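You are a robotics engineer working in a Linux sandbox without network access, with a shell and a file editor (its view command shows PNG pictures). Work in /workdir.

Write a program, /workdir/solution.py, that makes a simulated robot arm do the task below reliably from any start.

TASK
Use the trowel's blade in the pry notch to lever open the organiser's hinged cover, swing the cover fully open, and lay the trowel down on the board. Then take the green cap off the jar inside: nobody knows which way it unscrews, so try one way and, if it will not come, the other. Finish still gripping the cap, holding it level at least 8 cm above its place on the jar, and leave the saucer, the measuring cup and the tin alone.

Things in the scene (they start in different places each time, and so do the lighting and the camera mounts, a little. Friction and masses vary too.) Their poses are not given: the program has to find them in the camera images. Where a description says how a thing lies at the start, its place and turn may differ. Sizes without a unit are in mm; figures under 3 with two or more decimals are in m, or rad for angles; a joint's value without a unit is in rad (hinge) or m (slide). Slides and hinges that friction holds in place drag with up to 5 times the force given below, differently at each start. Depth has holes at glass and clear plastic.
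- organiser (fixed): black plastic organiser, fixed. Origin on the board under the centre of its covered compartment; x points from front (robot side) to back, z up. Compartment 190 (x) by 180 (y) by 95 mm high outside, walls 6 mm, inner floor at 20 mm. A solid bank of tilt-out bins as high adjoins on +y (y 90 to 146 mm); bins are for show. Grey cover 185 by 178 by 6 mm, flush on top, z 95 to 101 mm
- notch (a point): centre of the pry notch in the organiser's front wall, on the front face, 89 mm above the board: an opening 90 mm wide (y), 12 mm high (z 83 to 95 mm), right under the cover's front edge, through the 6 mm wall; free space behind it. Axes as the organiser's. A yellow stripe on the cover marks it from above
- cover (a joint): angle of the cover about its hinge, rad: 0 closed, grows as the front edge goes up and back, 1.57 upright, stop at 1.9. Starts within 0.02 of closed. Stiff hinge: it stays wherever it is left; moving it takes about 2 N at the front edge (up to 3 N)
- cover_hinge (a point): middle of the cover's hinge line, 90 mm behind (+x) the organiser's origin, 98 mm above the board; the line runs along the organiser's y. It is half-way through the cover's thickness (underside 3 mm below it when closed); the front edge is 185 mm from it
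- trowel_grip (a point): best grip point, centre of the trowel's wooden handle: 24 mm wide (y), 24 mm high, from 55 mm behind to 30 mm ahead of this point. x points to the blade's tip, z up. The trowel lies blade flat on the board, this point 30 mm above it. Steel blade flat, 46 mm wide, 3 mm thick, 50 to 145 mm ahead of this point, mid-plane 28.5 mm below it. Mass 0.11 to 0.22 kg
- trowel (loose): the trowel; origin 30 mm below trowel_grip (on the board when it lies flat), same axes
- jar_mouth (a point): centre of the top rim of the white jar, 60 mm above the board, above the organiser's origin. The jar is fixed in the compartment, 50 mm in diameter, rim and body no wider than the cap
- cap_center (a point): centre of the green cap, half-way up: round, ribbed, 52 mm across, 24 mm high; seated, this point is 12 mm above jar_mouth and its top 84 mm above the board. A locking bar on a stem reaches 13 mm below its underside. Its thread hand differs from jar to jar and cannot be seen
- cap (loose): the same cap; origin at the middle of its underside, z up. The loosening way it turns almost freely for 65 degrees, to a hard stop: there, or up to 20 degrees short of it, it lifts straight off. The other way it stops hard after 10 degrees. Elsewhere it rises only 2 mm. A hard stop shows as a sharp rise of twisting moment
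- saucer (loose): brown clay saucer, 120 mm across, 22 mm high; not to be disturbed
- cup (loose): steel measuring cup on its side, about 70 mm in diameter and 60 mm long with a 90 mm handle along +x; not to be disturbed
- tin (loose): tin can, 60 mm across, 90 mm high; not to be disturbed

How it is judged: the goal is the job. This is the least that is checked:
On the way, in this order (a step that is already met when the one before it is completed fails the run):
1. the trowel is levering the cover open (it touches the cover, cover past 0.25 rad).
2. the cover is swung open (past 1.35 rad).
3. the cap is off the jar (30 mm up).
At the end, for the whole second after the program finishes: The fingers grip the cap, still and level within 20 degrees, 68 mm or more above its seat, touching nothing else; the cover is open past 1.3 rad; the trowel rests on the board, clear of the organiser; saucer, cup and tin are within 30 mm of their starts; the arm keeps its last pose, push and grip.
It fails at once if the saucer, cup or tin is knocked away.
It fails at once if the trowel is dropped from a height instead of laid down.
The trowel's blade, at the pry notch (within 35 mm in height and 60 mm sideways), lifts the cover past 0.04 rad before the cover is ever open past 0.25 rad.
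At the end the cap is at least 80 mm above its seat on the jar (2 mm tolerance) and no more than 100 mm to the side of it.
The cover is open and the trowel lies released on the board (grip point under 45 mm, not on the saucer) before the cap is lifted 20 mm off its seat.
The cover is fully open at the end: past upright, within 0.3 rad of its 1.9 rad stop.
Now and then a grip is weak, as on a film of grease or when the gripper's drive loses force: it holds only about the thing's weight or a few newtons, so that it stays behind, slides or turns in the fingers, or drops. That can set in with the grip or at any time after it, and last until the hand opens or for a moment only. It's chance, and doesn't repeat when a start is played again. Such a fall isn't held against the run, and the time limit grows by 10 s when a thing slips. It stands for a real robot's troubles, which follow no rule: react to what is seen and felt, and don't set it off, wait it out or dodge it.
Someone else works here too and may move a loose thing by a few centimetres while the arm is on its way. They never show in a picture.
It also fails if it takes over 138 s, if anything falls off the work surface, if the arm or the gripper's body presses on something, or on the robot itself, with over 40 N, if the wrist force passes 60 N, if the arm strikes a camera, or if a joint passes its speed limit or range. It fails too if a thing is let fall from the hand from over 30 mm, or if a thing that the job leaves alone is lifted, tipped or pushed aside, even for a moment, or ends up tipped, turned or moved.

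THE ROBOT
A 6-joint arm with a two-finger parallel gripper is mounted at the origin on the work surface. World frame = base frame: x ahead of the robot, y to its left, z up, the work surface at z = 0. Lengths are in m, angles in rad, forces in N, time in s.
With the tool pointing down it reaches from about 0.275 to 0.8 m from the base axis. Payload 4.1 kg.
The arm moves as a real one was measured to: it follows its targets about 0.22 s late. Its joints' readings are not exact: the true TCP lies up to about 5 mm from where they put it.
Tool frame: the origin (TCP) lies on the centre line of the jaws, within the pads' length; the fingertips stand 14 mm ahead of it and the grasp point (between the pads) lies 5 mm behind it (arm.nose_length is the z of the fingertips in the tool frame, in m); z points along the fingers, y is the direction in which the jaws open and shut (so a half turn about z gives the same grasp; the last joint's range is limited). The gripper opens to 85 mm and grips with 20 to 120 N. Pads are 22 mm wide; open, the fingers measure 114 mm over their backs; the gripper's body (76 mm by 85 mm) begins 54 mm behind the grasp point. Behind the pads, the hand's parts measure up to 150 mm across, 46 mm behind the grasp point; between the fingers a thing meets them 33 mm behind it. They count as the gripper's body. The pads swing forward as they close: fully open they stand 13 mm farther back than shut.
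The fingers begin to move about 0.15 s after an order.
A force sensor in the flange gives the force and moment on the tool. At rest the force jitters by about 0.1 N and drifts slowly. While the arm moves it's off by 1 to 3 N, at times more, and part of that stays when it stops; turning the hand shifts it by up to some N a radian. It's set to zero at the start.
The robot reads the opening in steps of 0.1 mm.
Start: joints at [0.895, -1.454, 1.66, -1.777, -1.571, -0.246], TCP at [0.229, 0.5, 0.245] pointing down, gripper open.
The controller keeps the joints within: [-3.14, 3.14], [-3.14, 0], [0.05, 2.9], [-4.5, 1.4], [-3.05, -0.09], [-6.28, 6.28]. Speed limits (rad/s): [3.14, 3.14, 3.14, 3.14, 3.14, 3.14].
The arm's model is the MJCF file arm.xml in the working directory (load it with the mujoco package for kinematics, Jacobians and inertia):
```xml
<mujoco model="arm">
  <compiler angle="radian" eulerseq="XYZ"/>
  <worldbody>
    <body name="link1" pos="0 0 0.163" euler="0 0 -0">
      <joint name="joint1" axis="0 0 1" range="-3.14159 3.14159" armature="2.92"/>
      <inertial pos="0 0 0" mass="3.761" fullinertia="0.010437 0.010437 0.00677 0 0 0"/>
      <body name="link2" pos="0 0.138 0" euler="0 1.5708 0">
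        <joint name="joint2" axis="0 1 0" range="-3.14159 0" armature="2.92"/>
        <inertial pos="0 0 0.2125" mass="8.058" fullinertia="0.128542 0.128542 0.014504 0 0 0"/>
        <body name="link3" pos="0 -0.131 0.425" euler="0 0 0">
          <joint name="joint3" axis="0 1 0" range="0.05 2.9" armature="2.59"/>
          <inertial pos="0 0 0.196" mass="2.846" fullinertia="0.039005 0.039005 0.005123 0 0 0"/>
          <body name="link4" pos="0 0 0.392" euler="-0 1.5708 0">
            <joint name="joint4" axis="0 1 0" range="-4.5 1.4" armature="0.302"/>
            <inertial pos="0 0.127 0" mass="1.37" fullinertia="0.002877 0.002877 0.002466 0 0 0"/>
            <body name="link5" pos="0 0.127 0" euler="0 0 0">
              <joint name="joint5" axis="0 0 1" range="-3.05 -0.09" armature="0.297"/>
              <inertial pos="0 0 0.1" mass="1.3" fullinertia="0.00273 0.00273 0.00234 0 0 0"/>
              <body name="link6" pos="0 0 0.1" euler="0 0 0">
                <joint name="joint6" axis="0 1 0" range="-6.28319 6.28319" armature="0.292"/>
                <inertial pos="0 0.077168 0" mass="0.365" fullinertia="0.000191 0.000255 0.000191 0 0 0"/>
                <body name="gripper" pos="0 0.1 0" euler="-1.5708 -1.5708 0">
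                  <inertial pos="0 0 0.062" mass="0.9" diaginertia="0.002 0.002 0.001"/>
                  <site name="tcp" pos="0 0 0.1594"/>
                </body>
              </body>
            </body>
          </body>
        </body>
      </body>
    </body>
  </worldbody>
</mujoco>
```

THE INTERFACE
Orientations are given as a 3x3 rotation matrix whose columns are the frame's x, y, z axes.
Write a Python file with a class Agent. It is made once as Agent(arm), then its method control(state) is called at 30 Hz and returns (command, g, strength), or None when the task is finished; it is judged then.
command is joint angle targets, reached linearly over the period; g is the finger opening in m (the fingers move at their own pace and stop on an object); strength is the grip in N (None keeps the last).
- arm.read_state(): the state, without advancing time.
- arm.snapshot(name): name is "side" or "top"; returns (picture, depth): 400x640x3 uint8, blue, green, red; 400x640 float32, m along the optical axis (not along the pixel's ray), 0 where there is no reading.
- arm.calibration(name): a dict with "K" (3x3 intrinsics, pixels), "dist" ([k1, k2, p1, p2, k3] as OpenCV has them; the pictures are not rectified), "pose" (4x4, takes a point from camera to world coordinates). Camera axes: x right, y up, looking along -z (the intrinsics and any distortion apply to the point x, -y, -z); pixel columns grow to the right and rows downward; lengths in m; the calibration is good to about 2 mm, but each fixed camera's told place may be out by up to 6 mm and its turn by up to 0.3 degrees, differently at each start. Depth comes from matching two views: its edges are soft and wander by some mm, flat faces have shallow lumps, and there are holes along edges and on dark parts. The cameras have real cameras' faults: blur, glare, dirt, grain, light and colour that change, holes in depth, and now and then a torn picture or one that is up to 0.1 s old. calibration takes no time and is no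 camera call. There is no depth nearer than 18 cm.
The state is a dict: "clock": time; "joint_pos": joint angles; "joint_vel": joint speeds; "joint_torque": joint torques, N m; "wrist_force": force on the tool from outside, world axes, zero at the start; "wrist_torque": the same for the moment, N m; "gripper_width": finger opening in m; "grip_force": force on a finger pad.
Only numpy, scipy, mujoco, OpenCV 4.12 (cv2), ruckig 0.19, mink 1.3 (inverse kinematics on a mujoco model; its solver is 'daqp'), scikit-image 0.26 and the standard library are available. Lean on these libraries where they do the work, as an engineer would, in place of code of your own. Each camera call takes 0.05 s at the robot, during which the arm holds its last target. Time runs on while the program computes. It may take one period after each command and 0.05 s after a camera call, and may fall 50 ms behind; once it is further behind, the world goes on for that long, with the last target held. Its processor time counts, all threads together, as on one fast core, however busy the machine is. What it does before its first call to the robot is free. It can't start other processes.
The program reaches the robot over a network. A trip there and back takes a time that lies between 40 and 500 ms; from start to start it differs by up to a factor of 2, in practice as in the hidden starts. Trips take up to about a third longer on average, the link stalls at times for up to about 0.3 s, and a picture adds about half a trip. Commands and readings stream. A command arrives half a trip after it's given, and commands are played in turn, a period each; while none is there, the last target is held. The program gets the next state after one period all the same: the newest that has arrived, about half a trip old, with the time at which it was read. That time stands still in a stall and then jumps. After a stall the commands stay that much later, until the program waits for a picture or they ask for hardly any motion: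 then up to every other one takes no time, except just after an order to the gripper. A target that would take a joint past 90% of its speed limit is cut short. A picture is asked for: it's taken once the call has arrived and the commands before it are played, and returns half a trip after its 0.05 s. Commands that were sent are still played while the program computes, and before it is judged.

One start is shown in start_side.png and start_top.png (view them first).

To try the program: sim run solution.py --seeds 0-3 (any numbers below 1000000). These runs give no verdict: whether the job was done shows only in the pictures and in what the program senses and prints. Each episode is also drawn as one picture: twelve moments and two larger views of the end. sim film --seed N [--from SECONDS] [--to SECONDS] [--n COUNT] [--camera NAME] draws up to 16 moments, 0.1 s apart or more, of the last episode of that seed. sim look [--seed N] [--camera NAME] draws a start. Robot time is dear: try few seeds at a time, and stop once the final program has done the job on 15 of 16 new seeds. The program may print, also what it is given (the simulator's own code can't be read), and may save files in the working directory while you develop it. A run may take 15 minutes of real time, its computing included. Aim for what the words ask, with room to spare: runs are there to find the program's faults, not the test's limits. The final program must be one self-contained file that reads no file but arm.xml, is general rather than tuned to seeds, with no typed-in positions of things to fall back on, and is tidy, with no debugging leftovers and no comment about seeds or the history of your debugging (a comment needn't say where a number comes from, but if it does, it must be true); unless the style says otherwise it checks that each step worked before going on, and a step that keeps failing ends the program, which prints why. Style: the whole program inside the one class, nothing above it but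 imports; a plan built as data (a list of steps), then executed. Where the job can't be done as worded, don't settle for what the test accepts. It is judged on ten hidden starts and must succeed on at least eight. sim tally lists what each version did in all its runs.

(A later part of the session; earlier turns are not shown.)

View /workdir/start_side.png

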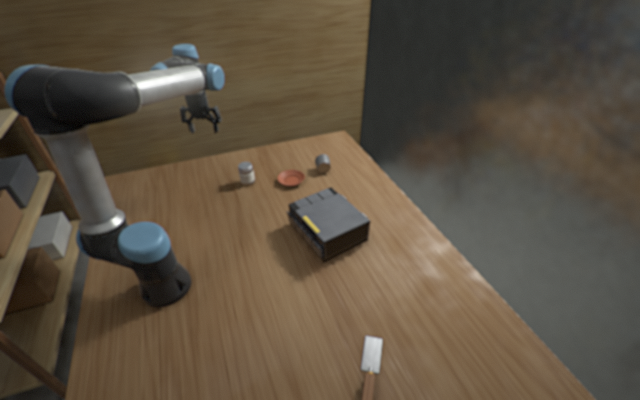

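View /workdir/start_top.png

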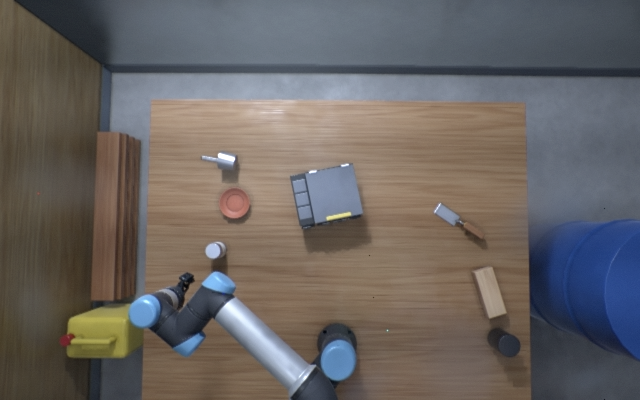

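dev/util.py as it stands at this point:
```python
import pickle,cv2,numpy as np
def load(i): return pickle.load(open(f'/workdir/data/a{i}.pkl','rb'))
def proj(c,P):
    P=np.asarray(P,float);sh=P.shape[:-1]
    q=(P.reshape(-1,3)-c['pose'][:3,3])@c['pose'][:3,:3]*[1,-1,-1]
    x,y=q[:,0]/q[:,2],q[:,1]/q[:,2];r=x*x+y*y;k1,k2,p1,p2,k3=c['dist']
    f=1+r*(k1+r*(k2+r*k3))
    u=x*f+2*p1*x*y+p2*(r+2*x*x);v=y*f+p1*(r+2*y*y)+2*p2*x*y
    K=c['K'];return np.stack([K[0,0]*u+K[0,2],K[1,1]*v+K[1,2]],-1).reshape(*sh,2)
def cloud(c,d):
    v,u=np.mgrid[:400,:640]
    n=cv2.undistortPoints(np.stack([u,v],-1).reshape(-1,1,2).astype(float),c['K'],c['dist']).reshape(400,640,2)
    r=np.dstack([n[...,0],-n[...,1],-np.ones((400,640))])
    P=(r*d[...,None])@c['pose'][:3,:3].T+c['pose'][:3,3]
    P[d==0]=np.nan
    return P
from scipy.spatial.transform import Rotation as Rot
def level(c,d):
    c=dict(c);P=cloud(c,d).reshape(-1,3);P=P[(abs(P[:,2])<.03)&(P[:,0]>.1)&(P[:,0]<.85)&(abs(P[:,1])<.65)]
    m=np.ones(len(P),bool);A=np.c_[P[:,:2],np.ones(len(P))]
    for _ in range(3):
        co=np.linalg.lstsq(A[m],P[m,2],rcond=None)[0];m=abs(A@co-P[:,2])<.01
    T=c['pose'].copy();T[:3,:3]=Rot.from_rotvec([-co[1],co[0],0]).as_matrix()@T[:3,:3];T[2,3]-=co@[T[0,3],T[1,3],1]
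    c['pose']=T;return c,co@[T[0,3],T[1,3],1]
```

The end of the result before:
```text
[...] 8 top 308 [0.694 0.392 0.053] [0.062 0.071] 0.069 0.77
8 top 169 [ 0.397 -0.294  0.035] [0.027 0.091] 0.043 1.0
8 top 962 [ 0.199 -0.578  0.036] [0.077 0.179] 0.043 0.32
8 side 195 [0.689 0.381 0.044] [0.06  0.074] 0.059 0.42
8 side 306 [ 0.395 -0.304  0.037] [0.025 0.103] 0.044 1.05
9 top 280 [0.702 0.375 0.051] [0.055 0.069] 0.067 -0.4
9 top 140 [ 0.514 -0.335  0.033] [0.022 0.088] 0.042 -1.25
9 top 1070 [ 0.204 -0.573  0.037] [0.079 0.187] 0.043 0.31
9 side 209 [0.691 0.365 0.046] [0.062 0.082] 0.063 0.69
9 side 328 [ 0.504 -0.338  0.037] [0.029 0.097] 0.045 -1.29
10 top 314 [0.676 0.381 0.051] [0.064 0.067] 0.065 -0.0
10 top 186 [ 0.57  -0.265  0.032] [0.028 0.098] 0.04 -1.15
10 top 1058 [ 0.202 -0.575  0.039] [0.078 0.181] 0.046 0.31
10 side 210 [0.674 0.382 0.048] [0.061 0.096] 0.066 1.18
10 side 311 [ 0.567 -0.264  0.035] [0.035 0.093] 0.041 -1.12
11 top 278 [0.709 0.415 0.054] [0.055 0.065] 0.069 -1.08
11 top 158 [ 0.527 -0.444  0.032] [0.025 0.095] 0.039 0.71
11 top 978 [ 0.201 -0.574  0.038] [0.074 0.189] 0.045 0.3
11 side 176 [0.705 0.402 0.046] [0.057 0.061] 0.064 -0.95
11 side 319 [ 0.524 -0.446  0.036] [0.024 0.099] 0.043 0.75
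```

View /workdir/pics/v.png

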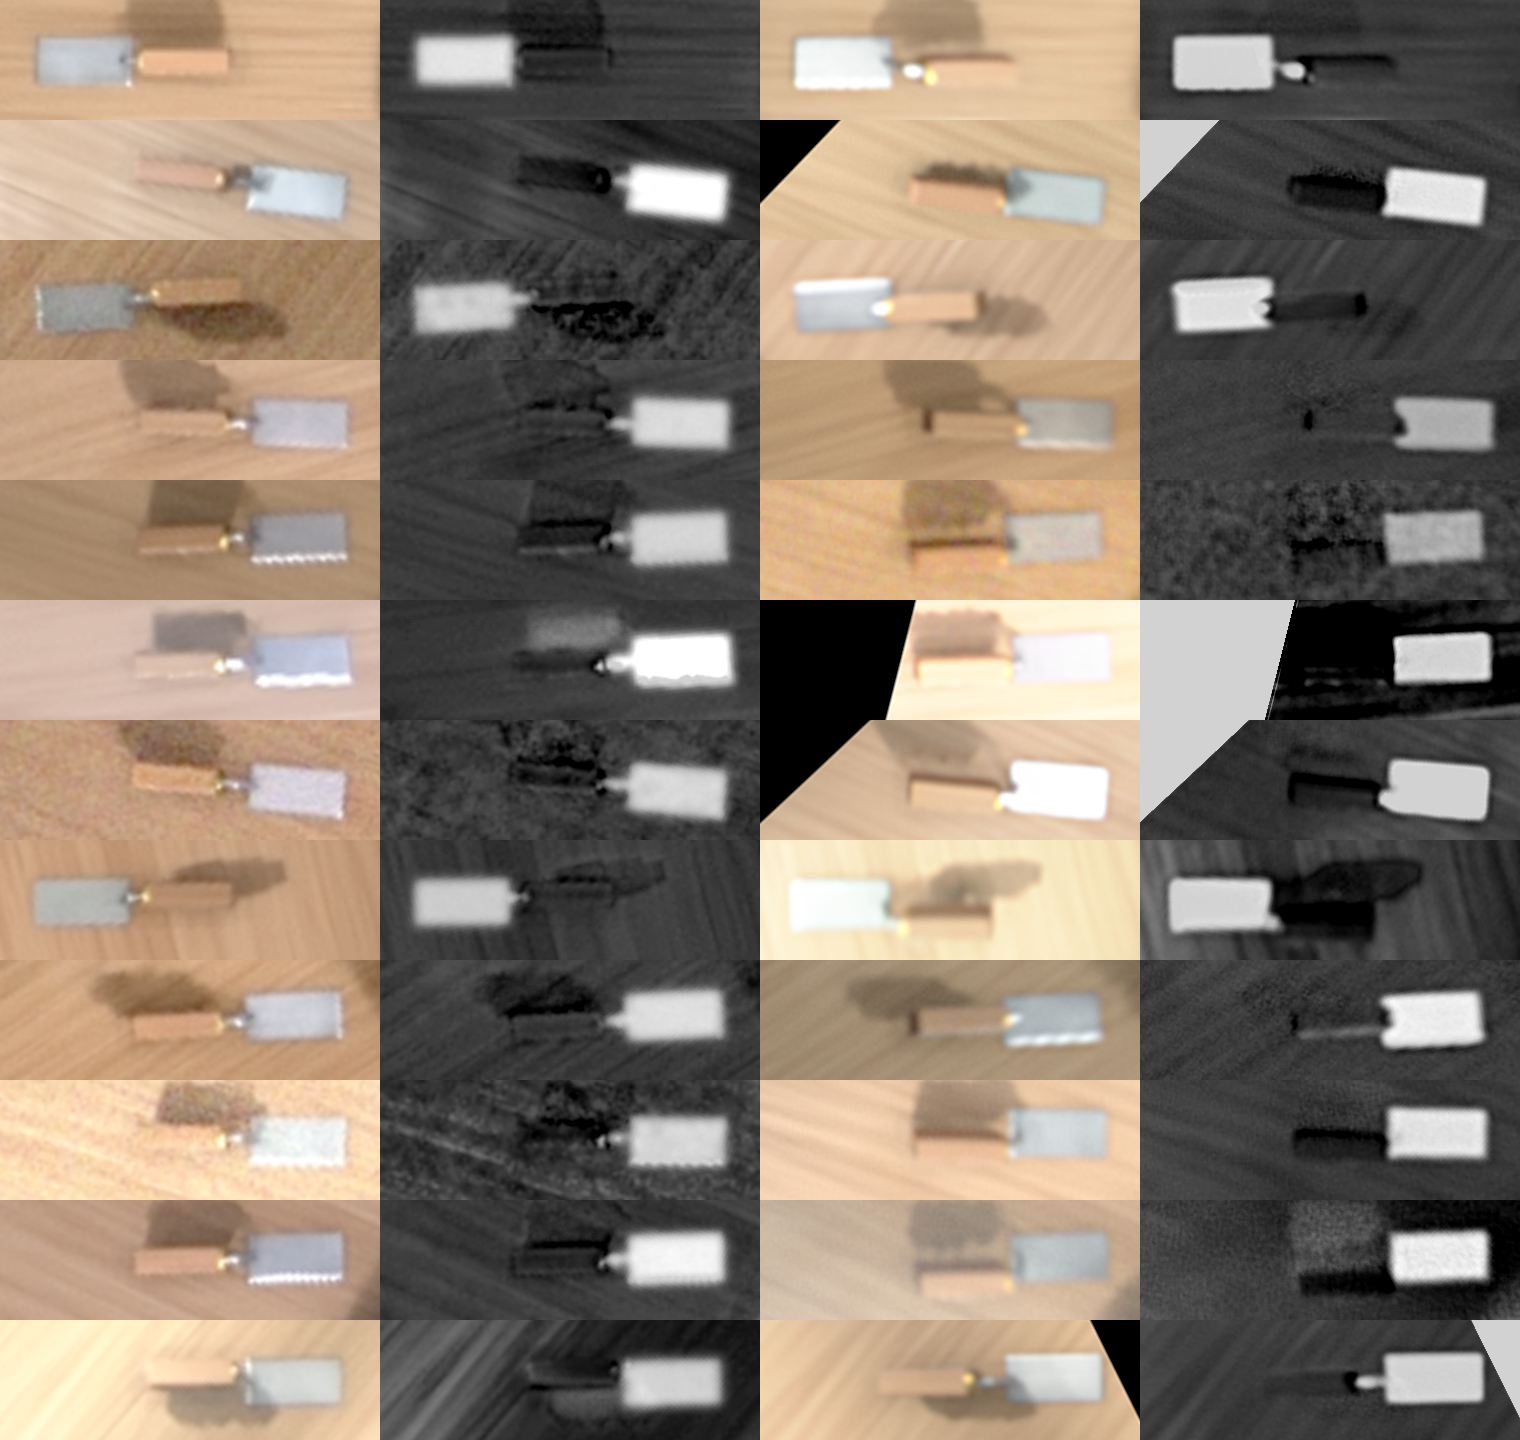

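```bash
cd /workdir; cat > solution.py <<'E'
import cv2
import mink
import mujoco
import numpy as np
import ruckig
from scipy import ndimage
from scipy.spatial.transform import Rotation


class Agent:
    DT = 1 / 30
    OPEN = 0.085
    HINGE = np.array([0.090, 0.0, 0.098])
    GRIP_AHEAD = 0.010
    TIP = np.array([0.145 - GRIP_AHEAD, 0.0, -0.0235])

    def __init__(self, arm):
        self.model = mujoco.MjModel.from_xml_path("arm.xml")
        self.ik = mink.Configuration(self.model)
        self.fk = mink.Configuration(self.model)
        self.task = mink.FrameTask("tcp", "site", 1.0, 1.0)
        self.arm = arm
        self.cameras = {n: self.camera(arm.calibration(n)) for n in ("top", "side")}
        self.width, self.strength = self.OPEN, 40.0
        self.runner = self.run()
        self.phase = ''

    def control(self, state):
        self.state = state
        return next(self.runner, None)

    # ---- geometry
    @staticmethod
    def turn(yaw, pitch=0.0):
        return Rotation.from_euler("ZY", [yaw, -pitch]).as_matrix()

    def measured(self):
        self.fk.update(self.state["joint_pos"])
        tcp = self.fk.get_transform_frame_to_world("tcp", "site")
        r = tcp.rotation().as_matrix()
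        yaw = np.arctan2(r[0, 1], -r[1, 1])
        yaw = self.pose[3] + self.wrap(yaw - self.pose[3])
        return np.array([*tcp.translation(), yaw, np.arctan2(r[2, 0], -r[2, 2])])

    @staticmethod
    def wrap(a):
        return (a + np.pi) % (2 * np.pi) - np.pi

    def at_box(self, x, y, z):
        return self.box + self.turn(self.box_yaw) @ [x, y, z]

    def tip_pose(self, x, z, pitch=0.0):
        p = self.at_box(x, 0, z) - self.turn(self.box_yaw, pitch) @ self.tip
        return np.array([*p, self.box_yaw, pitch])

    # ---- motion
    def command(self, pose):
        self.pose = np.array(pose, float)
        r = self.turn(*pose[3:]) * [1, -1, -1]
        self.task.set_target(mink.SE3.from_rotation_and_translation(mink.SO3.from_matrix(r), self.pose[:3]))
        for _ in range(2):
            self.ik.integrate_inplace(mink.solve_ik(self.ik, [self.task], 1.0, "daqp", 1e-8, limits=[]), 1.0)
        return self.hold()

    def hold(self):
        return self.ik.q.copy(), self.width, self.strength

    def wait(self, seconds):
        for _ in range(round(seconds / self.DT)):
            yield self.hold()

    def settle(self):
        for _ in range(60):
            yield self.hold()
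            if np.abs(self.state["joint_pos"] - self.ik.q).max() < 0.002 and np.abs(self.state["joint_vel"]).max() < 0.01:
                return

    def follow(self, path, speed, spin=1.2, guard=None):
        knots = np.array([path(s) for s in np.linspace(0, 1, 9)])
        step = np.diff(knots, axis=0) * 8
        seconds = max(np.linalg.norm(step[:, :3], axis=1).max() / speed, np.abs(step[:, 3:]).max() / spin, 0.02)
        job = ruckig.InputParameter(1)
        job.current_position, job.target_position = [0.0], [1.0]
        job.max_velocity, job.max_acceleration, job.max_jerk = [1 / seconds], [3 / seconds], [20 / seconds]
        profile = ruckig.Trajectory(1)
        ruckig.Ruckig(1).calculate(job, profile)
        for t in np.arange(self.DT, profile.duration + self.DT, self.DT):
            yield self.command(path(profile.at_time(min(t, profile.duration))[0][0]))
            if guard and guard():
                return True
        return False

    def move(self, goal, speed=0.25, spin=1.2, guard=None):
        start = self.pose
        return (yield from self.follow(lambda s: start + s * (np.asarray(goal) - start), speed, spin, guard))

    def shift(self, d, speed=0.25, guard=None):
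        return (yield from self.move(self.pose + [*d, 0, 0], speed, guard=guard))

    def travel(self, goal, speed=0.45):
        a, b = (np.array([np.hypot(*p[:2]), np.arctan2(p[1], p[0]), *p[2:]]) for p in (self.pose, goal))
        def path(s):
            r, phi, *rest = a + s * (b - a)
            return np.array([r * np.cos(phi), r * np.sin(phi), *rest])
        yield from self.follow(path, speed, 1.3)

    def pushed(self, limit):
        f0 = self.state["wrist_force"].copy()
        return lambda: np.linalg.norm(self.state["wrist_force"] - f0) > limit

    # ---- vision
    @staticmethod
    def camera(cal):
        pixels = np.mgrid[:640, :400].T.reshape(-1, 1, 2).astype(np.float32)
        xy = cv2.undistortPoints(pixels, cal["K"], cal["dist"]).reshape(400, 640, 2)
        return dict(K=cal["K"], dist=cal["dist"], rays=np.dstack([xy, np.ones((400, 640), np.float32)]),
                    R=cal["pose"][:3, :3] * [1, -1, -1], t=cal["pose"][:3, 3].copy(), level=False)

    @staticmethod
    def cloud(cam, depth):
        points = (cam["rays"] * depth[..., None]) @ cam["R"].T.astype(np.float32) + cam["t"].astype(np.float32)
        points[depth == 0] = np.nan
        return points

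    @staticmethod
    def project(cam, points):
        uv, _ = cv2.projectPoints((points.reshape(-1, 3) - cam["t"]) @ cam["R"], np.zeros(3), np.zeros(3), cam["K"], cam["dist"])
        return uv.reshape(*points.shape[:-1], 2)

    def level(self, cam, depth):
        p = self.cloud(cam, depth)[::3, ::3].reshape(-1, 3)
        p = p[(np.abs(p[:, 2]) < 0.03) & (p[:, 0] > 0.1) & (np.hypot(p[:, 0], p[:, 1]) < 0.85)]
        a, keep = np.c_[p[:, :2] - cam["t"][:2], np.ones(len(p))], slice(None)
        for _ in range(3):
            plane = np.linalg.lstsq(a[keep], p[keep, 2], rcond=None)[0]
            keep = np.abs(a @ plane - p[:, 2]) < 0.01
        cam["R"] = Rotation.from_rotvec([-plane[1], plane[0], 0]).as_matrix() @ cam["R"]
        cam["t"][2] -= plane[2]
        cam["level"] = True

    def look(self, name):
        cam = self.cameras[name]
        picture, depth = self.arm.snapshot(name)
        if not cam["level"]:
            self.level(cam, depth)
        return dict(cam=cam, picture=picture, depth=depth, points=self.cloud(cam, depth))

    @staticmethod
    def blobs(view, low, high=np.inf):
        p = view["points"]
        reach = np.hypot(p[..., 0], p[..., 1])
        labels, _ = ndimage.label((p[..., 2] > low) & (p[..., 2] < high) & (reach > 0.15) & (reach < 0.9))
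        found = (p[w][labels[w] == i + 1] for i, w in enumerate(ndimage.find_objects(labels)))
        return [b.astype(float) for b in found if len(b) >= 30]

    def find_box(self, view):
        for b in self.blobs(view, 0.075, 0.125):
            if len(b) < 500:
                continue
            yaws = np.arctan2(b[:, 1].mean(), b[:, 0].mean()) + np.arange(-0.78, 0.78, 0.01)
            x, y = (np.percentile(b[:, :2] @ axis, [1, 99], axis=0) for axis in ([np.cos(yaws), np.sin(yaws)], [-np.sin(yaws), np.cos(yaws)]))
            i = np.argmin(ndimage.gaussian_filter1d((x[1] - x[0]) * (y[1] - y[0]), 2))
            if abs(x[1, i] - x[0, i] - 0.186) < 0.015 and abs(y[1, i] - y[0, i] - 0.230) < 0.018:
                return self.turn(yaws[i]) @ [x[:, i].mean(), y[:, i].mean() - 0.028, 0], yaws[i]

    def find_trowel(self, view):
        blue, red = (view["picture"][..., i].astype(np.float32) for i in (0, 2))
        grey = (blue - red) / (blue + red + 10)
        best = (0.3, None)
        for b in self.blobs(view, 0.018):
            spread, axes = np.linalg.eigh(np.cov(b[:, :2].T))
            width, length = np.sqrt(12 * spread)
            if not (width < 0.043 and 0.06 < length < 0.13 and np.percentile(b[:, 2], 90) < 0.055):
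                continue
            centre = np.array([*b[:, :2].mean(0), 0.003])
            x, y = np.mgrid[-90:91, -40:41] * 0.002
            axis = np.arctan2(axes[1, 1], axes[0, 1])
            ground = np.dstack([x, y, 0 * x]) @ self.turn(axis).T + centre
            patch = cv2.remap(grey, self.project(view["cam"], ground).astype(np.float32), None, cv2.INTER_LINEAR, borderMode=cv2.BORDER_REPLICATE)
            patch = np.clip(1 - patch / min(np.median(patch), -0.03), -0.2, 1.0)
            inner, outer = ndimage.uniform_filter(patch, (47, 23)), ndimage.uniform_filter(patch, (57, 33))
            contrast = (inner - outer) * 57 * 33 / (57 * 33 - 47 * 23)
            contrast[(np.abs(np.abs(x) - 0.104) > 0.025) | (np.abs(y) > 0.03)] = 0
            i = np.unravel_index(contrast.argmax(), contrast.shape)
            if contrast[i] > best[0]:
                yaw = self.wrap(axis + np.arctan2(y[i], x[i]))
                grip = ground[i] - self.turn(yaw) @ [0.0975, 0, 0]
                best = contrast[i], np.array([*grip[:2], np.percentile(b[:, 2], 75), yaw])
        self.score = best[0]
        return best[1]

    # ---- plan
    def run(self):
        self.pose = np.zeros(5)
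        self.pose = self.measured()
        self.ik.update(self.state["joint_pos"])
        top = self.look("top")
        self.box, self.box_yaw = self.find_box(top)
        t = self.find_trowel(top)
        print(self.box, self.box_yaw, t, self.pose)
        self.tip = self.TIP.copy()
        def grasp(t, z):
            return np.array([*(t[:2] + self.GRIP_AHEAD * np.array([np.cos(t[3]), np.sin(t[3])])), z, t[3], 0])
        self.phase = 'hover'
        yield from self.travel(grasp(t, 0.2))
        yield from self.move(grasp(t, 0.11))
        yield from self.settle()
        print([self.find_trowel(self.look(n)) for n in ("top", "side")])
        self.phase = 'descend'
        yield from self.move(grasp(t, 0.025), 0.12)
        yield from self.settle()
        self.phase = 'close'
        self.width, self.strength = 0, 120
        yield from self.wait(1.5)
        self.phase = 'lift'
        yield from self.shift([0, 0, 0.125])
        yield from self.settle()
        self.look("side")
        self.phase = 'carry'
        yield from self.travel(self.tip_pose(-0.075, 0.125), 0.3)
        yield from self.move(self.tip_pose(-0.075, 0.114))
        yield from self.settle()
        self.look("side"); self.look("top")
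        self.phase = 'touch'
        yield from self.move(self.tip_pose(-0.075, 0.092), 0.007, guard=self.pushed(4))
        z = self.measured()[2]
        print('touch tip z', z + self.tip[2])
        self.phase = 'untouch'
        yield from self.move(self.tip_pose(-0.075, 0.112), 0.01)
        self.tip[2] = 0.1015 - z
        self.phase = 'align'
        yield from self.move(self.tip_pose(-0.113, 0.112), 0.1)
        yield from self.move(self.tip_pose(-0.113, 0.089), 0.1)
        yield from self.settle()
        self.phase = 'insert'
        if (yield from self.move(self.tip_pose(-0.065, 0.089), 0.02, guard=self.pushed(7))):
            return
        yield from self.settle()
        def arc(a, pitch):
            return self.tip_pose(0.09 - 0.155 * np.cos(a) - 0.0045 * np.sin(a), 0.098 + 0.155 * np.sin(a) - 0.0045 * np.cos(a), pitch)
        self.phase = 'lever'
        yield from self.follow(lambda s: arc(-0.03 + s * 0.43, 0.15 * s), 0.04)
        self.phase = 'swing'
        yield from self.follow(lambda s: arc(0.4 + s * 1.35, 0.15), 0.08)
        self.phase = 'stop'
        yield from self.follow(lambda s: arc(1.75 + s * 0.2, 0.15), 0.012, guard=self.pushed(12))
        self.phase = 'back'
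        yield from self.move(self.tip_pose(-0.08, 0.2))
        yield from self.settle()
        self.look("side"); self.look("top")
        yield from self.travel(grasp(t, 0.16), 0.3)
        yield from self.move(grasp(t, 0.04))
        yield from self.settle()
        self.phase = 'lay'
        yield from self.move(grasp(t, 0.02), 0.01, guard=self.pushed(4))
        self.width = self.OPEN
        yield from self.wait(1.0)
        self.phase = 'away'
        yield from self.shift([0, 0, 0.16])
        yield from self.settle()
        self.look("side"); self.look("top")
        yield from self.travel([*self.at_box(-0.15, 0, 0.18), self.box_yaw, 0])
        yield from self.move([*self.at_box(0, 0, 0.14), self.box_yaw, 0])
        yield from self.move([*self.at_box(0, 0, 0.073), self.box_yaw, 0], 0.08)
        yield from self.settle()
        self.phase = 'capclose'
        self.strength = 20
        f = self.pushed(25)
        for w in np.arange(0.075, 0.045, -0.0004):
            self.width = w
            yield self.hold()
            if f(): break
        yield from self.wait(1.0)
        self.phase = 'twist'
        yield from self.move(self.pose + [0, 0, 0, 0.35, 0], spin=0.25, guard=f)
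        yield from self.wait(1.0)
        self.phase = 'twistback'
        yield from self.move(self.pose + [0, 0, 0, -0.7, 0], spin=0.25, guard=f)
        yield from self.wait(1.0)
E
cat > dev/logger.py <<'E'


import pickle as _p, time as _t, os as _os
_Base = Agent
class _Arm:
    def __init__(s, arm, log): s.a, s.log = arm, log
    def __getattr__(s, n): return getattr(s.a, n)
    def snapshot(s, n):
        r = s.a.snapshot(n); s.log['shots'].append((n, getattr(s.owner,'phase',''), s.a.read_state(), r)); return r
class Agent(_Base):
    def __init__(s, arm):
        s.log = dict(rows=[], shots=[], cal={n: arm.calibration(n) for n in ('top','side')})
        w = _Arm(arm, s.log); w.owner = s
        super().__init__(w); s.fn = '/workdir/data/run_%d.pkl' % (s.log['cal']['top']['pose'][0,3]*1e8)
        s.f = open(s.fn, 'wb'); _p.dump(s.log['cal'], s.f); print(s.fn)
    def control(s, st):
        r = super().control(st)
        _p.dump(('row', getattr(s,'phase',''), st, s.pose.copy(), s.measured(), s.width), s.f)
        while s.log['shots']: _p.dump(('shot',)+s.log['shots'].pop(0), s.f)
        s.f.flush()
        return r
E
cat > dev/go.sh <<'E'
cd /workdir; cat solution.py dev/logger.py > dev/logged.py; sim run dev/logged.py --seeds $1 | tee dev/out.txt
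python - <<'P'
import re,os
t=open('/workdir/dev/out.txt').read()
for s,f in re.findall(r'seed (\d+):.*?(/workdir/data/run_\d+.pkl)',t,re.S):
    if os.path.exists(f): os.rename(f,f'/workdir/data/r{s}.pkl')
P
E
cat >> dev/util.py <<'E'
def run(i):
    f=open(f'/workdir/data/r{i}.pkl','rb');cal=pickle.load(f);rows=[];shots=[]
    while 1:
        try:x=pickle.load(f)
        except Exception:break
        (rows if x[0]=='row' else shots).append(x[1:])
    return cal,rows,shots
E
cat > dev/dump.py <<'E'
from util import *
import sys
np.set_printoptions(suppress=True,linewidth=200)
cal,rows,shots=run(sys.argv[1]);k=int(sys.argv[2]);ph=sys.argv[3:]
for i,(p,s,c,m,w) in enumerate(rows):
    if i%k==0 and (not ph or any(p.startswith(x) for x in ph) or (ph[0][0].isdigit() and float(ph[0])<=s['clock']<=float(ph[1]))):
        R=Rot.from_euler('z',m[3]).as_matrix()
        f=lambda v,n:' '.join(f'{x:{n}}' for x in v)
        print(f"{p[:9]:9}{s['clock']:6.2f} m {f(m[:3]*1e3,'6.1f')} {f(m[3:],'6.3f')} e {f((c-m)[:3]*1e3,'5.1f')} F {f(s['wrist_force']@R,'5.1f')} M {f(s['wrist_torque']@R,'6.3f')} w {s['gripper_width']*1e3:.1f} {s['grip_force']:.0f}")
E
time bash dev/go.sh 0; ls pics
```

```text
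seed 0: stopped at 35.15 s: the force at the wrist passed 60 N (35.15 s, 0.05 s of it while the program computed)
  peaks (forces smoothed over 0.04 s; joint_speed as a share of its limit): {'wrist_N': 60.27, 'joint_speed': 0.24}
  printed:
    /workdir/data/run_43815461.pkl
    [0.56229469 0.02325363 0.        ] -0.24214988159189318 [ 0.48543298 -0.31214635  0.0420211  -1.55522901] [ 2.29158139e-01  4.99963216e-01  2.45299531e-01  1.14101167e+00
     -1.60958457e-05]
    [None, array([ 0.48539967, -0.31595108,  0.04220228, -1.52964605])]
    touch tip z 0.1057986622487655
seed 0 drawn, picture: /workdir/pics/film_13_0.png
1 run
all_side.png
all_top.png
film_13_0.png
v.png

real	0m19.200s
user	0m0.042s
sys	0m0.006s
```

View /workdir/pics/film_13_0.png

```bash
cd /workdir; python dev/dump.py 0 8
```

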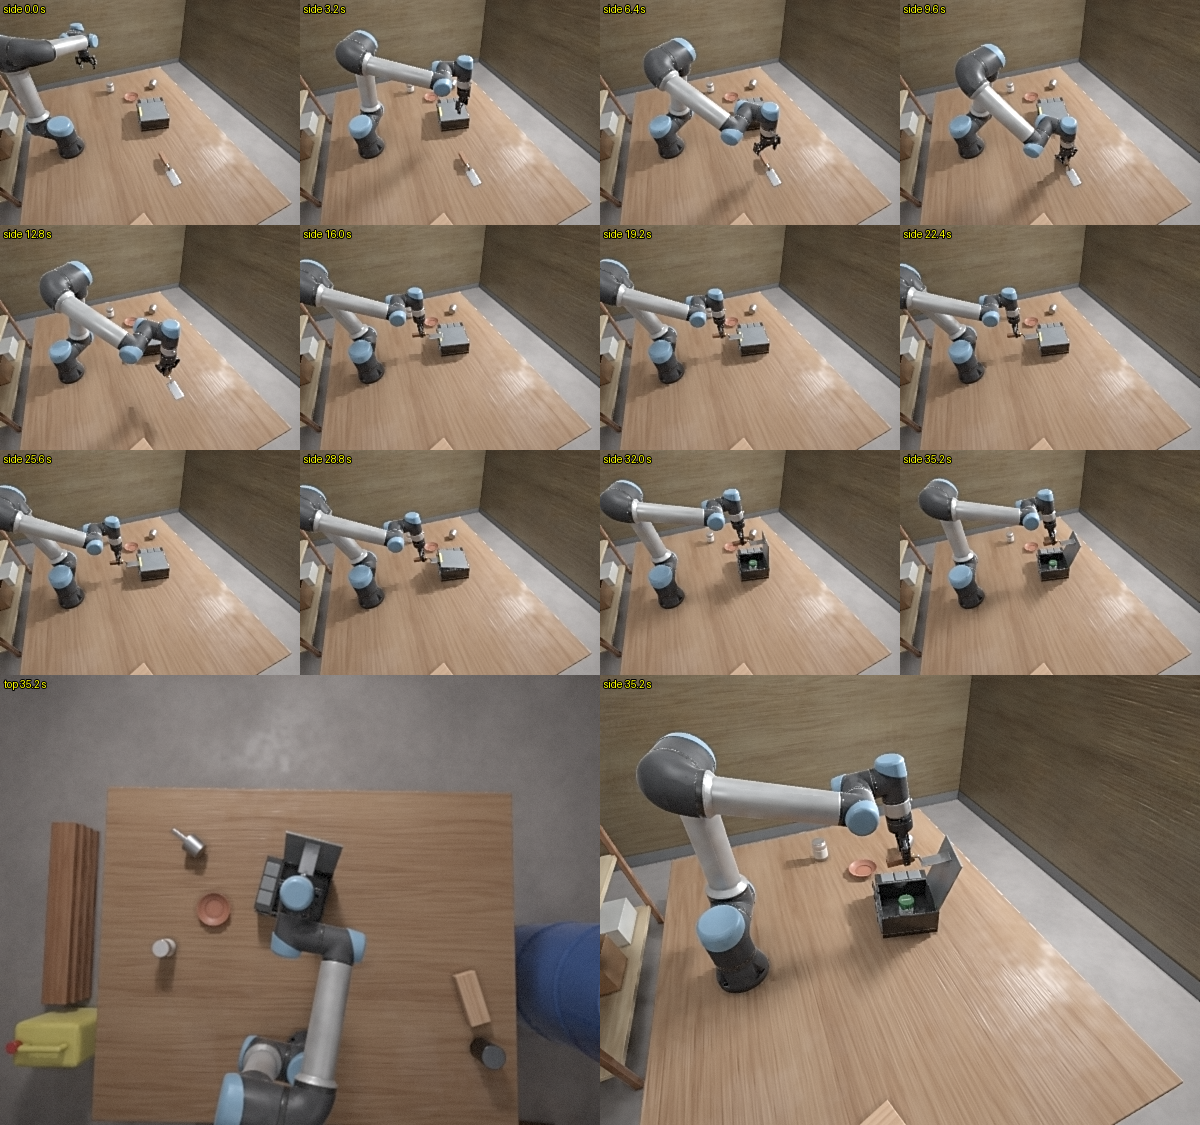

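```text
hover      0.00 m  229.2  500.0  245.3  1.141 -0.000 e   0.0  -0.0  -0.0 F   0.0   0.0   0.0 M -0.001 -0.000  0.001 w 85.3 0
hover      0.83 m  229.2  500.0  245.3  1.141 -0.000 e  30.6 -13.9  -1.6 F  -0.1  -0.0   0.2 M -0.010  0.010  0.018 w 85.3 0
hover      1.09 m  229.2  500.0  245.3  1.141 -0.000 e 120.4 -69.2  -6.6 F   0.2  -0.0   0.1 M  0.001  0.001  0.021 w 85.3 0
hover      1.34 m  235.9  497.1  245.0  1.120  0.000 e 197.7 -144.8 -11.7 F  -0.1   1.7  -0.7 M  0.149  0.005 -0.011 w 85.0 0
hover      1.62 m  296.1  466.6  241.8  0.929  0.000 e 204.1 -209.0 -13.9 F   1.7  -1.3   0.7 M -0.148 -0.072 -0.010 w 85.0 0
hover      1.88 m  369.0  415.4  237.5  0.678  0.000 e 177.2 -264.9 -15.1 F   1.9  -2.4  -0.1 M -0.057 -0.100 -0.024 w 85.0 0
hover      2.16 m  452.0  330.0  231.9  0.344 -0.000 e 117.3 -294.6 -14.9 F   3.2  -3.6  -0.7 M -0.116 -0.165 -0.048 w 85.0 0
hover      2.42 m  513.6  232.1  226.5  0.022 -0.000 e  54.8 -314.8 -14.9 F   5.8  -4.7  -0.9 M -0.140 -0.239 -0.067 w 85.0 0
hover      2.70 m  555.0  119.0  220.9 -0.311 -0.000 e -12.1 -318.0 -14.7 F   8.0  -4.2  -1.2 M -0.149 -0.316 -0.075 w 85.0 0
hover      2.97 m  571.6    2.6  215.5 -0.634 -0.000 e -71.4 -299.7 -14.2 F  10.5  -3.6   0.5 M -0.121 -0.376 -0.111 w 85.0 0
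hover      3.23 m  563.8 -115.6  210.0 -0.956 -0.000 e -78.2 -206.5 -10.0 F  13.4  -2.9  -1.0 M -0.075 -0.460 -0.121 w 85.0 0
hover      3.49 m  533.4 -226.0  204.8 -1.266 -0.000 e -47.8 -96.2 -14.9 F  13.5  -1.4  -0.8 M -0.076 -0.539 -0.131 w 85.0 0
hover      3.77 m  496.7 -303.3  200.9 -1.496 -0.000 e -11.2 -18.8 -60.4 F  16.0  -0.6   0.1 M -0.078 -0.640 -0.132 w 85.0 0
hover      4.03 m  486.8 -320.2  198.9 -1.549  0.000 e  -1.3  -1.9 -88.2 F  14.1  -0.1   0.7 M -0.011 -0.484 -0.128 w 85.0 0
hover      4.28 m  486.0 -322.2  178.3 -1.554  0.001 e  -0.4   0.1 -68.3 F  14.6   0.3   1.3 M -0.013 -0.477 -0.146 w 85.0 0
hover      4.55 m  485.9 -322.4  132.3 -1.555 -0.000 e  -0.3   0.3 -22.3 F  14.1   0.7  -0.8 M  0.017 -0.509 -0.148 w 85.0 0
hover      4.83 m  485.6 -322.2  112.4 -1.555 -0.000 e  -0.0   0.0  -2.4 F  14.8   0.2  -0.1 M  0.010 -0.487 -0.131 w 85.0 0
descend    6.55 m  485.6 -322.1  110.0 -1.555  0.000 e  -0.0  -0.0  -0.4 F  14.9   0.0   0.3 M  0.003 -0.502 -0.128 w 85.0 0
descend    6.83 m  485.6 -322.1  110.0 -1.555 -0.000 e   0.0  -0.0 -15.6 F  14.8   0.1   0.4 M -0.008 -0.491 -0.133 w 85.0 0
descend    7.09 m  485.6 -322.1  110.0 -1.555  0.000 e  -0.0   0.0 -47.0 F  14.6  -0.3   0.2 M  0.001 -0.487 -0.145 w 85.0 0
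descend    7.36 m  485.7 -322.2  105.1 -1.555  0.000 e  -0.1   0.1 -71.4 F  14.7   0.3   0.8 M -0.010 -0.494 -0.138 w 85.0 0
descend    7.62 m  485.7 -322.3   82.7 -1.555  0.000 e  -0.2   0.2 -57.7 F  14.4  -0.1  -0.4 M  0.018 -0.476 -0.155 w 85.0 0
descend    7.86 m  485.8 -322.3   56.0 -1.555 -0.000 e  -0.2   0.2 -31.0 F  14.8   0.7   0.9 M  0.042 -0.510 -0.129 w 85.0 0
descend    8.15 m  485.6 -322.2   31.1 -1.555 -0.000 e  -0.0   0.0  -6.1 F  14.8  -0.2  -0.0 M  0.012 -0.500 -0.144 w 85.0 0
descend    8.39 m  485.6 -322.1   25.8 -1.555 -0.000 e   0.0  -0.0  -0.8 F  15.0  -0.2   0.5 M -0.002 -0.500 -0.135 w 85.0 0
close      8.68 m  485.6 -322.1   25.1 -1.555 -0.000 e   0.0  -0.0  -0.1 F  14.8   0.1   0.2 M  0.012 -0.515 -0.131 w 85.0 0
close      8.94 m  485.6 -322.1   25.0 -1.555  0.000 e  -0.0   0.0  -0.0 F  14.8   0.3   0.3 M -0.002 -0.503 -0.143 w 85.0 0
close      9.21 m  485.6 -322.1   25.0 -1.555 -0.000 e   0.0   0.0   0.0 F  14.9  -0.0   0.3 M  0.017 -0.504 -0.133 w 70.5 0
close      9.45 m  485.6 -322.1   25.0 -1.555  0.000 e  -0.0   0.0  -0.0 F  14.7   0.2   0.3 M  0.005 -0.488 -0.143 w 34.4 0
close      9.74 m  485.7 -322.3   25.2 -1.555  0.001 e  -0.1   0.2  -0.2 F  14.8  -0.6   3.0 M -0.067 -0.639 -0.152 w 22.2 117
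lift      10.00 m  485.7 -322.3   25.2 -1.555  0.001 e  -0.1   0.2   0.0 F  15.1  -0.0   3.0 M -0.077 -0.645 -0.137 w 22.2 117
lift      10.29 m  485.7 -322.3   25.2 -1.555  0.001 e  -0.1   0.2  25.5 F  15.2  -0.2   3.0 M -0.052 -0.640 -0.149 w 22.2 117
lift      10.55 m  485.7 -322.3   25.3 -1.555  0.001 e  -0.1   0.2  88.5 F  15.1   0.1   2.7 M -0.047 -0.694 -0.134 w 22.2 117
lift      10.82 m  485.4 -322.0   33.1 -1.555 -0.001 e   0.1  -0.2 115.6 F  15.4   0.0  -2.5 M  0.020 -0.387 -0.138 w 22.0 117
lift      11.07 m  485.7 -322.3   67.3 -1.555 -0.001 e  -0.2   0.2  82.7 F  14.6   0.4  -3.4 M  0.003 -0.378 -0.127 w 22.0 117
lift      11.36 m  486.1 -322.6  126.1 -1.555  0.000 e  -0.5   0.5  23.9 F  15.2  -0.1  -1.4 M -0.011 -0.393 -0.148 w 22.0 117
lift      11.62 m  485.7 -322.2  146.7 -1.555  0.000 e  -0.1   0.1   3.3 F  14.8  -0.2  -1.8 M -0.010 -0.400 -0.127 w 22.0 117
carry     12.60 m  485.5 -322.1  149.8 -1.555 -0.000 e   0.1   0.2   0.2 F  14.8   0.9  -2.4 M  0.017 -0.393 -0.155 w 22.0 117
carry     12.85 m  485.5 -322.0  149.8 -1.555 -0.000 e   3.7  30.9   0.1 F  14.8   0.5  -2.4 M -0.007 -0.398 -0.134 w 22.0 117
carry     13.12 m  485.5 -322.0  149.8 -1.555 -0.000 e   4.8 105.7  -0.1 F  14.8   0.6  -2.5 M  0.024 -0.394 -0.133 w 22.0 117
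carry     13.40 m  486.6 -314.2  149.7 -1.534 -0.000 e  -6.2 171.4  -0.3 F  15.8  -0.6  -1.9 M -0.062 -0.550 -0.142 w 22.0 117
carry     13.64 m  490.3 -273.0  149.7 -1.425 -0.000 e -30.2 197.7  -0.5 F  15.3  -1.5  -2.3 M -0.024 -0.485 -0.139 w 22.0 117
carry     13.93 m  488.7 -197.1  149.7 -1.218 -0.000 e -57.5 181.7  -0.7 F  14.8  -2.8  -1.5 M -0.048 -0.380 -0.143 w 22.0 117
carry     14.20 m  475.5 -123.3  149.5 -1.002 -0.001 e -80.5 159.3  -0.8 F  12.7  -3.3  -2.0 M -0.089 -0.323 -0.149 w 22.0 117
carry     14.45 m  454.4  -61.8  149.4 -0.804 -0.001 e -91.1 131.0  -0.8 F  11.6  -4.3  -2.1 M -0.120 -0.289 -0.121 w 22.0 117
carry     14.74 m  420.5    1.3  149.1 -0.574 -0.001 e -62.0  72.3  -0.7 F  10.7  -5.6  -2.0 M -0.143 -0.253 -0.104 w 22.0 117
carry     14.99 m  386.3   45.6  148.9 -0.383 -0.001 e -27.9  28.0 -10.2 F   8.3  -5.6  -1.5 M -0.121 -0.115 -0.086 w 22.0 117
carry     15.25 m  363.6   68.8  148.6 -0.268 -0.000 e  -5.2   4.8 -11.1 F   7.8  -5.3  -1.9 M -0.164 -0.091 -0.075 w 22.0 117
carry     15.53 m  358.8   73.2  144.6 -0.245 -0.000 e  -0.4   0.4  -7.1 F   7.7  -6.1  -1.8 M -0.195 -0.151 -0.095 w 22.0 117
carry     15.76 m  358.3   73.6  138.9 -0.242 -0.001 e   0.1   0.0  -1.4 F   8.2  -5.3  -1.6 M -0.180 -0.157 -0.084 w 22.0 117
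touch     17.48 m  358.3   73.6  137.4 -0.242 -0.000 e   0.1  -0.0   0.1 F   7.3  -5.4  -1.6 M -0.182 -0.150 -0.089 w 22.0 117
touch     17.76 m  358.3   73.6  137.4 -0.242 -0.000 e   0.1  -0.0  -1.0 F   7.3  -5.4  -1.3 M -0.186 -0.154 -0.101 w 22.0 117
touch     18.02 m  358.3   73.6  137.4 -0.242 -0.000 e   0.1  -0.0  -2.8 F   7.6  -5.3  -1.2 M -0.183 -0.138 -0.097 w 22.0 117
touch     18.28 m  358.3   73.6  137.0 -0.242 -0.000 e   0.1  -0.0  -4.4 F   7.8  -5.5  -1.7 M -0.187 -0.150 -0.096 w 22.0 117
touch     18.54 m  358.3   73.6  135.7 -0.242 -0.000 e   0.1  -0.0  -4.9 F   7.7  -5.7  -0.9 M -0.163 -0.159 -0.101 w 22.0 117
touch     18.81 m  358.3   73.6  133.9 -0.242 -0.000 e   0.1  -0.0  -5.0 F   7.7  -5.3  -1.3 M -0.185 -0.165 -0.069 w 22.0 117
touch     19.09 m  358.3   73.6  132.0 -0.242 -0.000 e   0.1  -0.0  -4.9 F   8.0  -6.1  -1.6 M -0.206 -0.159 -0.087 w 22.0 117
touch     19.34 m  358.3   73.6  130.2 -0.242 -0.000 e   0.1  -0.0  -5.0 F   7.2  -5.7  -1.4 M -0.191 -0.160 -0.093 w 22.0 117
untouch   19.62 m  358.6   73.6  128.5 -0.242  0.001 e  -0.1   0.0  -3.8 F   7.0  -5.1   2.6 M -0.145 -0.356 -0.090 w 22.0 118
untouch   19.89 m  358.6   73.6  126.7 -0.242  0.001 e  -0.2   0.0  -0.3 F   6.1  -5.6   4.7 M -0.153 -0.414 -0.093 w 22.0 118
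untouch   20.16 m  358.9   73.5  125.5 -0.242  0.002 e  -0.5   0.1   3.6 F   5.1  -5.3   9.1 M -0.193 -0.588 -0.094 w 22.0 118
untouch   20.43 m  359.0   73.5  125.9 -0.242  0.002 e  -0.6   0.1   5.8 F   9.0  -5.6   5.7 M -0.146 -1.245 -0.080 w 22.0 118
untouch   20.69 m  358.6   73.6  127.5 -0.242  0.001 e  -0.2   0.0   6.8 F   8.5  -5.5   0.2 M -0.149 -0.495 -0.088 w 22.0 118
untouch   20.95 m  358.3   73.6  129.7 -0.242 -0.000 e   0.1  -0.0   5.8 F   7.5  -5.5  -2.1 M -0.198 -0.157 -0.070 w 22.0 117
align     21.23 m  358.3   73.6  132.4 -0.242 -0.000 e  -1.4   0.3   3.2 F   8.0  -5.6  -1.8 M -0.186 -0.148 -0.090 w 22.0 117
align     21.50 m  358.3   73.6  134.6 -0.242 -0.000 e -17.8   4.4   2.9 F   7.5  -5.3  -2.4 M -0.170 -0.156 -0.082 w 22.0 117
align     21.74 m  358.1   73.7  135.3 -0.242 -0.000 e -34.8   8.6   4.3 F   7.8  -5.4  -2.5 M -0.202 -0.167 -0.082 w 22.0 117
align     22.00 m  352.0   75.2  136.1 -0.242 -0.001 e -30.4   7.5   3.6 F   8.1  -5.5  -1.6 M -0.186 -0.220 -0.090 w 22.0 117
align     22.28 m  333.4   79.8  138.4 -0.242 -0.000 e -11.9   2.9  -8.3 F   7.8  -5.5  -1.8 M -0.201 -0.135 -0.083 w 22.0 117
align     22.53 m  323.6   82.2  139.5 -0.242 -0.000 e  -2.0   0.5 -22.1 F   8.0  -5.6  -1.8 M -0.198 -0.138 -0.096 w 22.0 117
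align     22.82 m  321.7   82.7  136.5 -0.242 -0.000 e  -0.1   0.0 -19.7 F   7.8  -4.8  -1.4 M -0.169 -0.154 -0.081 w 22.0 117
align     23.07 m  321.5   82.7  125.3 -0.242 -0.000 e   0.0  -0.0  -8.5 F   7.8  -6.2  -1.0 M -0.190 -0.161 -0.087 w 22.0 117
align     23.36 m  321.4   82.7  117.7 -0.242 -0.001 e   0.1  -0.0  -0.9 F   7.7  -5.5  -1.4 M -0.191 -0.150 -0.085 w 22.0 117
insert    23.60 m  321.4   82.7  116.8 -0.242 -0.000 e   0.2  -0.0  -0.0 F   7.8  -5.5  -1.3 M -0.189 -0.164 -0.081 w 22.0 117
insert    23.88 m  321.4   82.7  116.7 -0.242 -0.000 e   2.7  -0.6   0.1 F   7.6  -5.7  -1.5 M -0.192 -0.162 -0.093 w 22.0 117
insert    24.06 m  321.4   82.7  116.7 -0.242 -0.000 e   7.7  -1.9   0.1 F   7.6  -5.9  -1.5 M -0.194 -0.151 -0.084 w 22.0 117
insert    24.43 m  322.1   82.5  116.7 -0.242 -0.000 e  12.2  -3.0   0.1 F   7.7  -6.0  -1.0 M -0.186 -0.160 -0.077 w 22.0 117
insert    24.68 m  323.1   82.3  116.7 -0.242 -0.001 e  16.4  -4.0   0.1 F   7.1  -5.4  -1.3 M -0.176 -0.106 -0.074 w 22.0 117
insert    24.92 m  326.3   81.5  116.7 -0.242 -0.000 e  18.3  -4.5   0.1 F   7.1  -5.7  -1.8 M -0.193 -0.127 -0.069 w 22.0 117
insert    25.20 m  331.6   80.2  116.7 -0.242 -0.000 e  18.2  -4.5   0.1 F   7.0  -5.6  -1.8 M -0.181 -0.127 -0.080 w 22.0 117
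insert    25.49 m  337.2   78.8  116.7 -0.242 -0.000 e  17.8  -4.4   0.1 F   7.4  -5.3  -1.4 M -0.180 -0.141 -0.076 w 22.0 117
insert    25.76 m  342.4   77.6  116.7 -0.242 -0.000 e  17.8  -4.4   0.1 F   7.1  -5.4  -1.1 M -0.175 -0.144 -0.089 w 22.0 117
insert    26.03 m  347.8   76.2  116.7 -0.242 -0.000 e  17.6  -4.3   0.1 F   7.3  -5.5  -1.2 M -0.166 -0.142 -0.067 w 22.0 117
insert    26.29 m  352.8   75.0  116.7 -0.242 -0.000 e  15.2  -3.8   0.1 F   7.0  -5.6  -2.4 M -0.174 -0.134 -0.090 w 22.0 117
insert    26.56 m  358.0   73.7  116.7 -0.242 -0.000 e  10.2  -2.5   0.1 F   7.1  -5.3  -1.9 M -0.186 -0.153 -0.080 w 22.0 117
insert    26.82 m  363.1   72.4  116.7 -0.242 -0.000 e   5.0  -1.2   0.1 F   7.0  -6.2  -1.8 M -0.200 -0.142 -0.089 w 22.0 117
insert    26.92 m  364.7   72.0  116.7 -0.242 -0.000 e   3.4  -0.8   0.1 F   7.1  -5.7  -2.0 M -0.203 -0.151 -0.075 w 22.0 117
lever     27.36 m  367.9   71.3  116.7 -0.242 -0.000 e   0.3  -0.1   0.6 F   7.3  -5.5  -2.1 M -0.179 -0.164 -0.090 w 22.0 117
lever     27.61 m  368.0   71.2  116.7 -0.242 -0.000 e  -0.5   0.1   7.5 F   7.3  -5.5  -1.9 M -0.181 -0.148 -0.084 w 22.0 117
lever     27.88 m  368.1   71.2  116.7 -0.242 -0.000 e  -0.5   0.1  18.0 F   7.2  -5.4  -1.8 M -0.188 -0.141 -0.080 w 22.0 117
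lever     28.13 m  367.8   71.3  118.9 -0.242  0.007 e   1.5  -0.4  26.0 F   7.8  -5.2  -4.1 M -0.155  0.018 -0.060 w 22.0 117
lever     28.42 m  366.9   71.5  127.1 -0.242  0.033 e   5.7  -1.4  27.7 F   8.1  -5.6  -7.8 M -0.115  0.504 -0.075 w 22.0 117
lever     28.69 m  367.5   71.3  137.4 -0.242  0.067 e   8.0  -1.9  23.6 F   7.9  -5.4  -8.1 M -0.143  0.879 -0.078 w 22.0 117
swing     28.96 m  368.7   71.1  144.2 -0.242  0.090 e   7.2  -1.7  17.6 F   7.6  -5.6  -7.6 M -0.170  1.061 -0.090 w 22.0 118
swing     29.20 m  370.2   70.7  149.4 -0.242  0.107 e   9.5  -2.3  21.7 F   7.4  -6.0  -7.6 M -0.151  1.211 -0.095 w 22.0 118
swing     29.50 m  373.6   69.8  157.8 -0.242  0.137 e  15.9  -3.9  31.6 F   6.2  -5.3  -6.9 M -0.177  1.448 -0.121 w 22.0 118
swing     29.75 m  375.0   69.5  160.9 -0.242  0.145 e  27.0  -6.6  45.6 F   6.4  -5.1  -7.3 M -0.167  1.524 -0.110 w 22.0 118
swing     29.98 m  378.2   68.7  168.2 -0.242  0.146 e  38.4  -9.5  53.4 F   6.6  -5.3  -7.3 M -0.207  1.620 -0.154 w 22.0 118
swing     30.15 m  383.1   67.5  178.0 -0.242  0.146 e  49.9 -12.3  56.6 F   5.3  -5.9  -6.9 M -0.180  1.682 -0.123 w 22.0 118
swing     30.57 m  401.1   63.1  204.8 -0.242  0.146 e  50.0 -12.4  40.4 F   4.4  -6.3  -6.2 M -0.188  1.902 -0.128 w 22.0 118
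swing     30.81 m  413.0   60.2  217.7 -0.242  0.146 e  57.3 -14.2  35.3 F   3.5  -5.5  -5.5 M -0.169  1.958 -0.123 w 22.0 118
swing     31.09 m  429.8   56.0  231.6 -0.242  0.147 e  60.6 -15.0  26.5 F   3.1  -5.7  -5.0 M -0.173  2.018 -0.127 w 22.0 118
swing     31.35 m  447.0   51.8  242.3 -0.242  0.147 e  64.1 -15.9  18.0 F   2.7  -5.7  -4.3 M -0.183  1.998 -0.142 w 22.0 118
swing     31.61 m  465.4   47.2  250.5 -0.242  0.147 e  65.4 -16.2   9.1 F   2.2  -5.7  -3.4 M -0.182  1.957 -0.122 w 22.0 118
swing     31.89 m  486.6   42.0  256.5 -0.242  0.147 e  51.9 -12.9   2.1 F   2.0  -5.7  -2.6 M -0.174  1.872 -0.141 w 22.0 118
stop      32.17 m  507.8   36.8  259.3 -0.242  0.148 e  31.0  -7.7  -0.7 F   1.4  -5.6  -1.1 M -0.189  1.807 -0.120 w 22.0 118
stop      32.42 m  526.7   32.1  259.2 -0.242  0.148 e  14.5  -3.6  -1.0 F   2.2  -6.1  -1.4 M -0.196  1.645 -0.116 w 22.0 118
stop      32.66 m  535.8   29.8  258.4 -0.242  0.148 e   8.4  -2.1  -0.8 F   2.7  -6.0  -0.9 M -0.186  1.554 -0.122 w 22.0 118
stop      32.93 m  538.6   29.2  258.1 -0.242  0.148 e   8.7  -2.2  -1.0 F   1.6  -6.1  -0.4 M -0.210  1.595 -0.119 w 22.0 118
stop      33.23 m  541.4   28.5  257.6 -0.242  0.148 e   8.9  -2.3  -1.3 F   2.4  -5.6  -0.7 M -0.191  1.546 -0.120 w 22.0 118
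stop      33.49 m  544.4   27.7  257.0 -0.242  0.148 e   8.9  -2.3  -1.5 F   1.8  -5.4  -0.6 M -0.187  1.516 -0.127 w 22.0 118
stop      33.75 m  547.4   27.0  256.4 -0.242  0.148 e   8.9  -2.3  -1.7 F   2.3  -5.7  -0.7 M -0.173  1.507 -0.121 w 22.0 118
stop      34.02 m  550.4   26.3  255.7 -0.242  0.148 e   8.9  -2.3  -1.9 F   1.8  -5.8  -0.0 M -0.195  1.460 -0.117 w 22.0 118
stop      34.29 m  553.5   25.5  255.0 -0.242  0.148 e   8.7  -2.2  -2.1 F   2.2  -5.6  -0.2 M -0.171  1.451 -0.126 w 22.0 118
stop      34.56 m  556.5   24.7  254.1 -0.242  0.148 e   8.7  -2.2  -2.3 F   1.7  -5.5   0.1 M -0.181  1.421 -0.122 w 22.0 118
back      34.80 m  558.9   24.2  253.2 -0.242  0.147 e   7.9  -2.1  -2.0 F  -9.3  -6.1   2.6 M -0.296  3.959 -0.183 w 22.0 119
```

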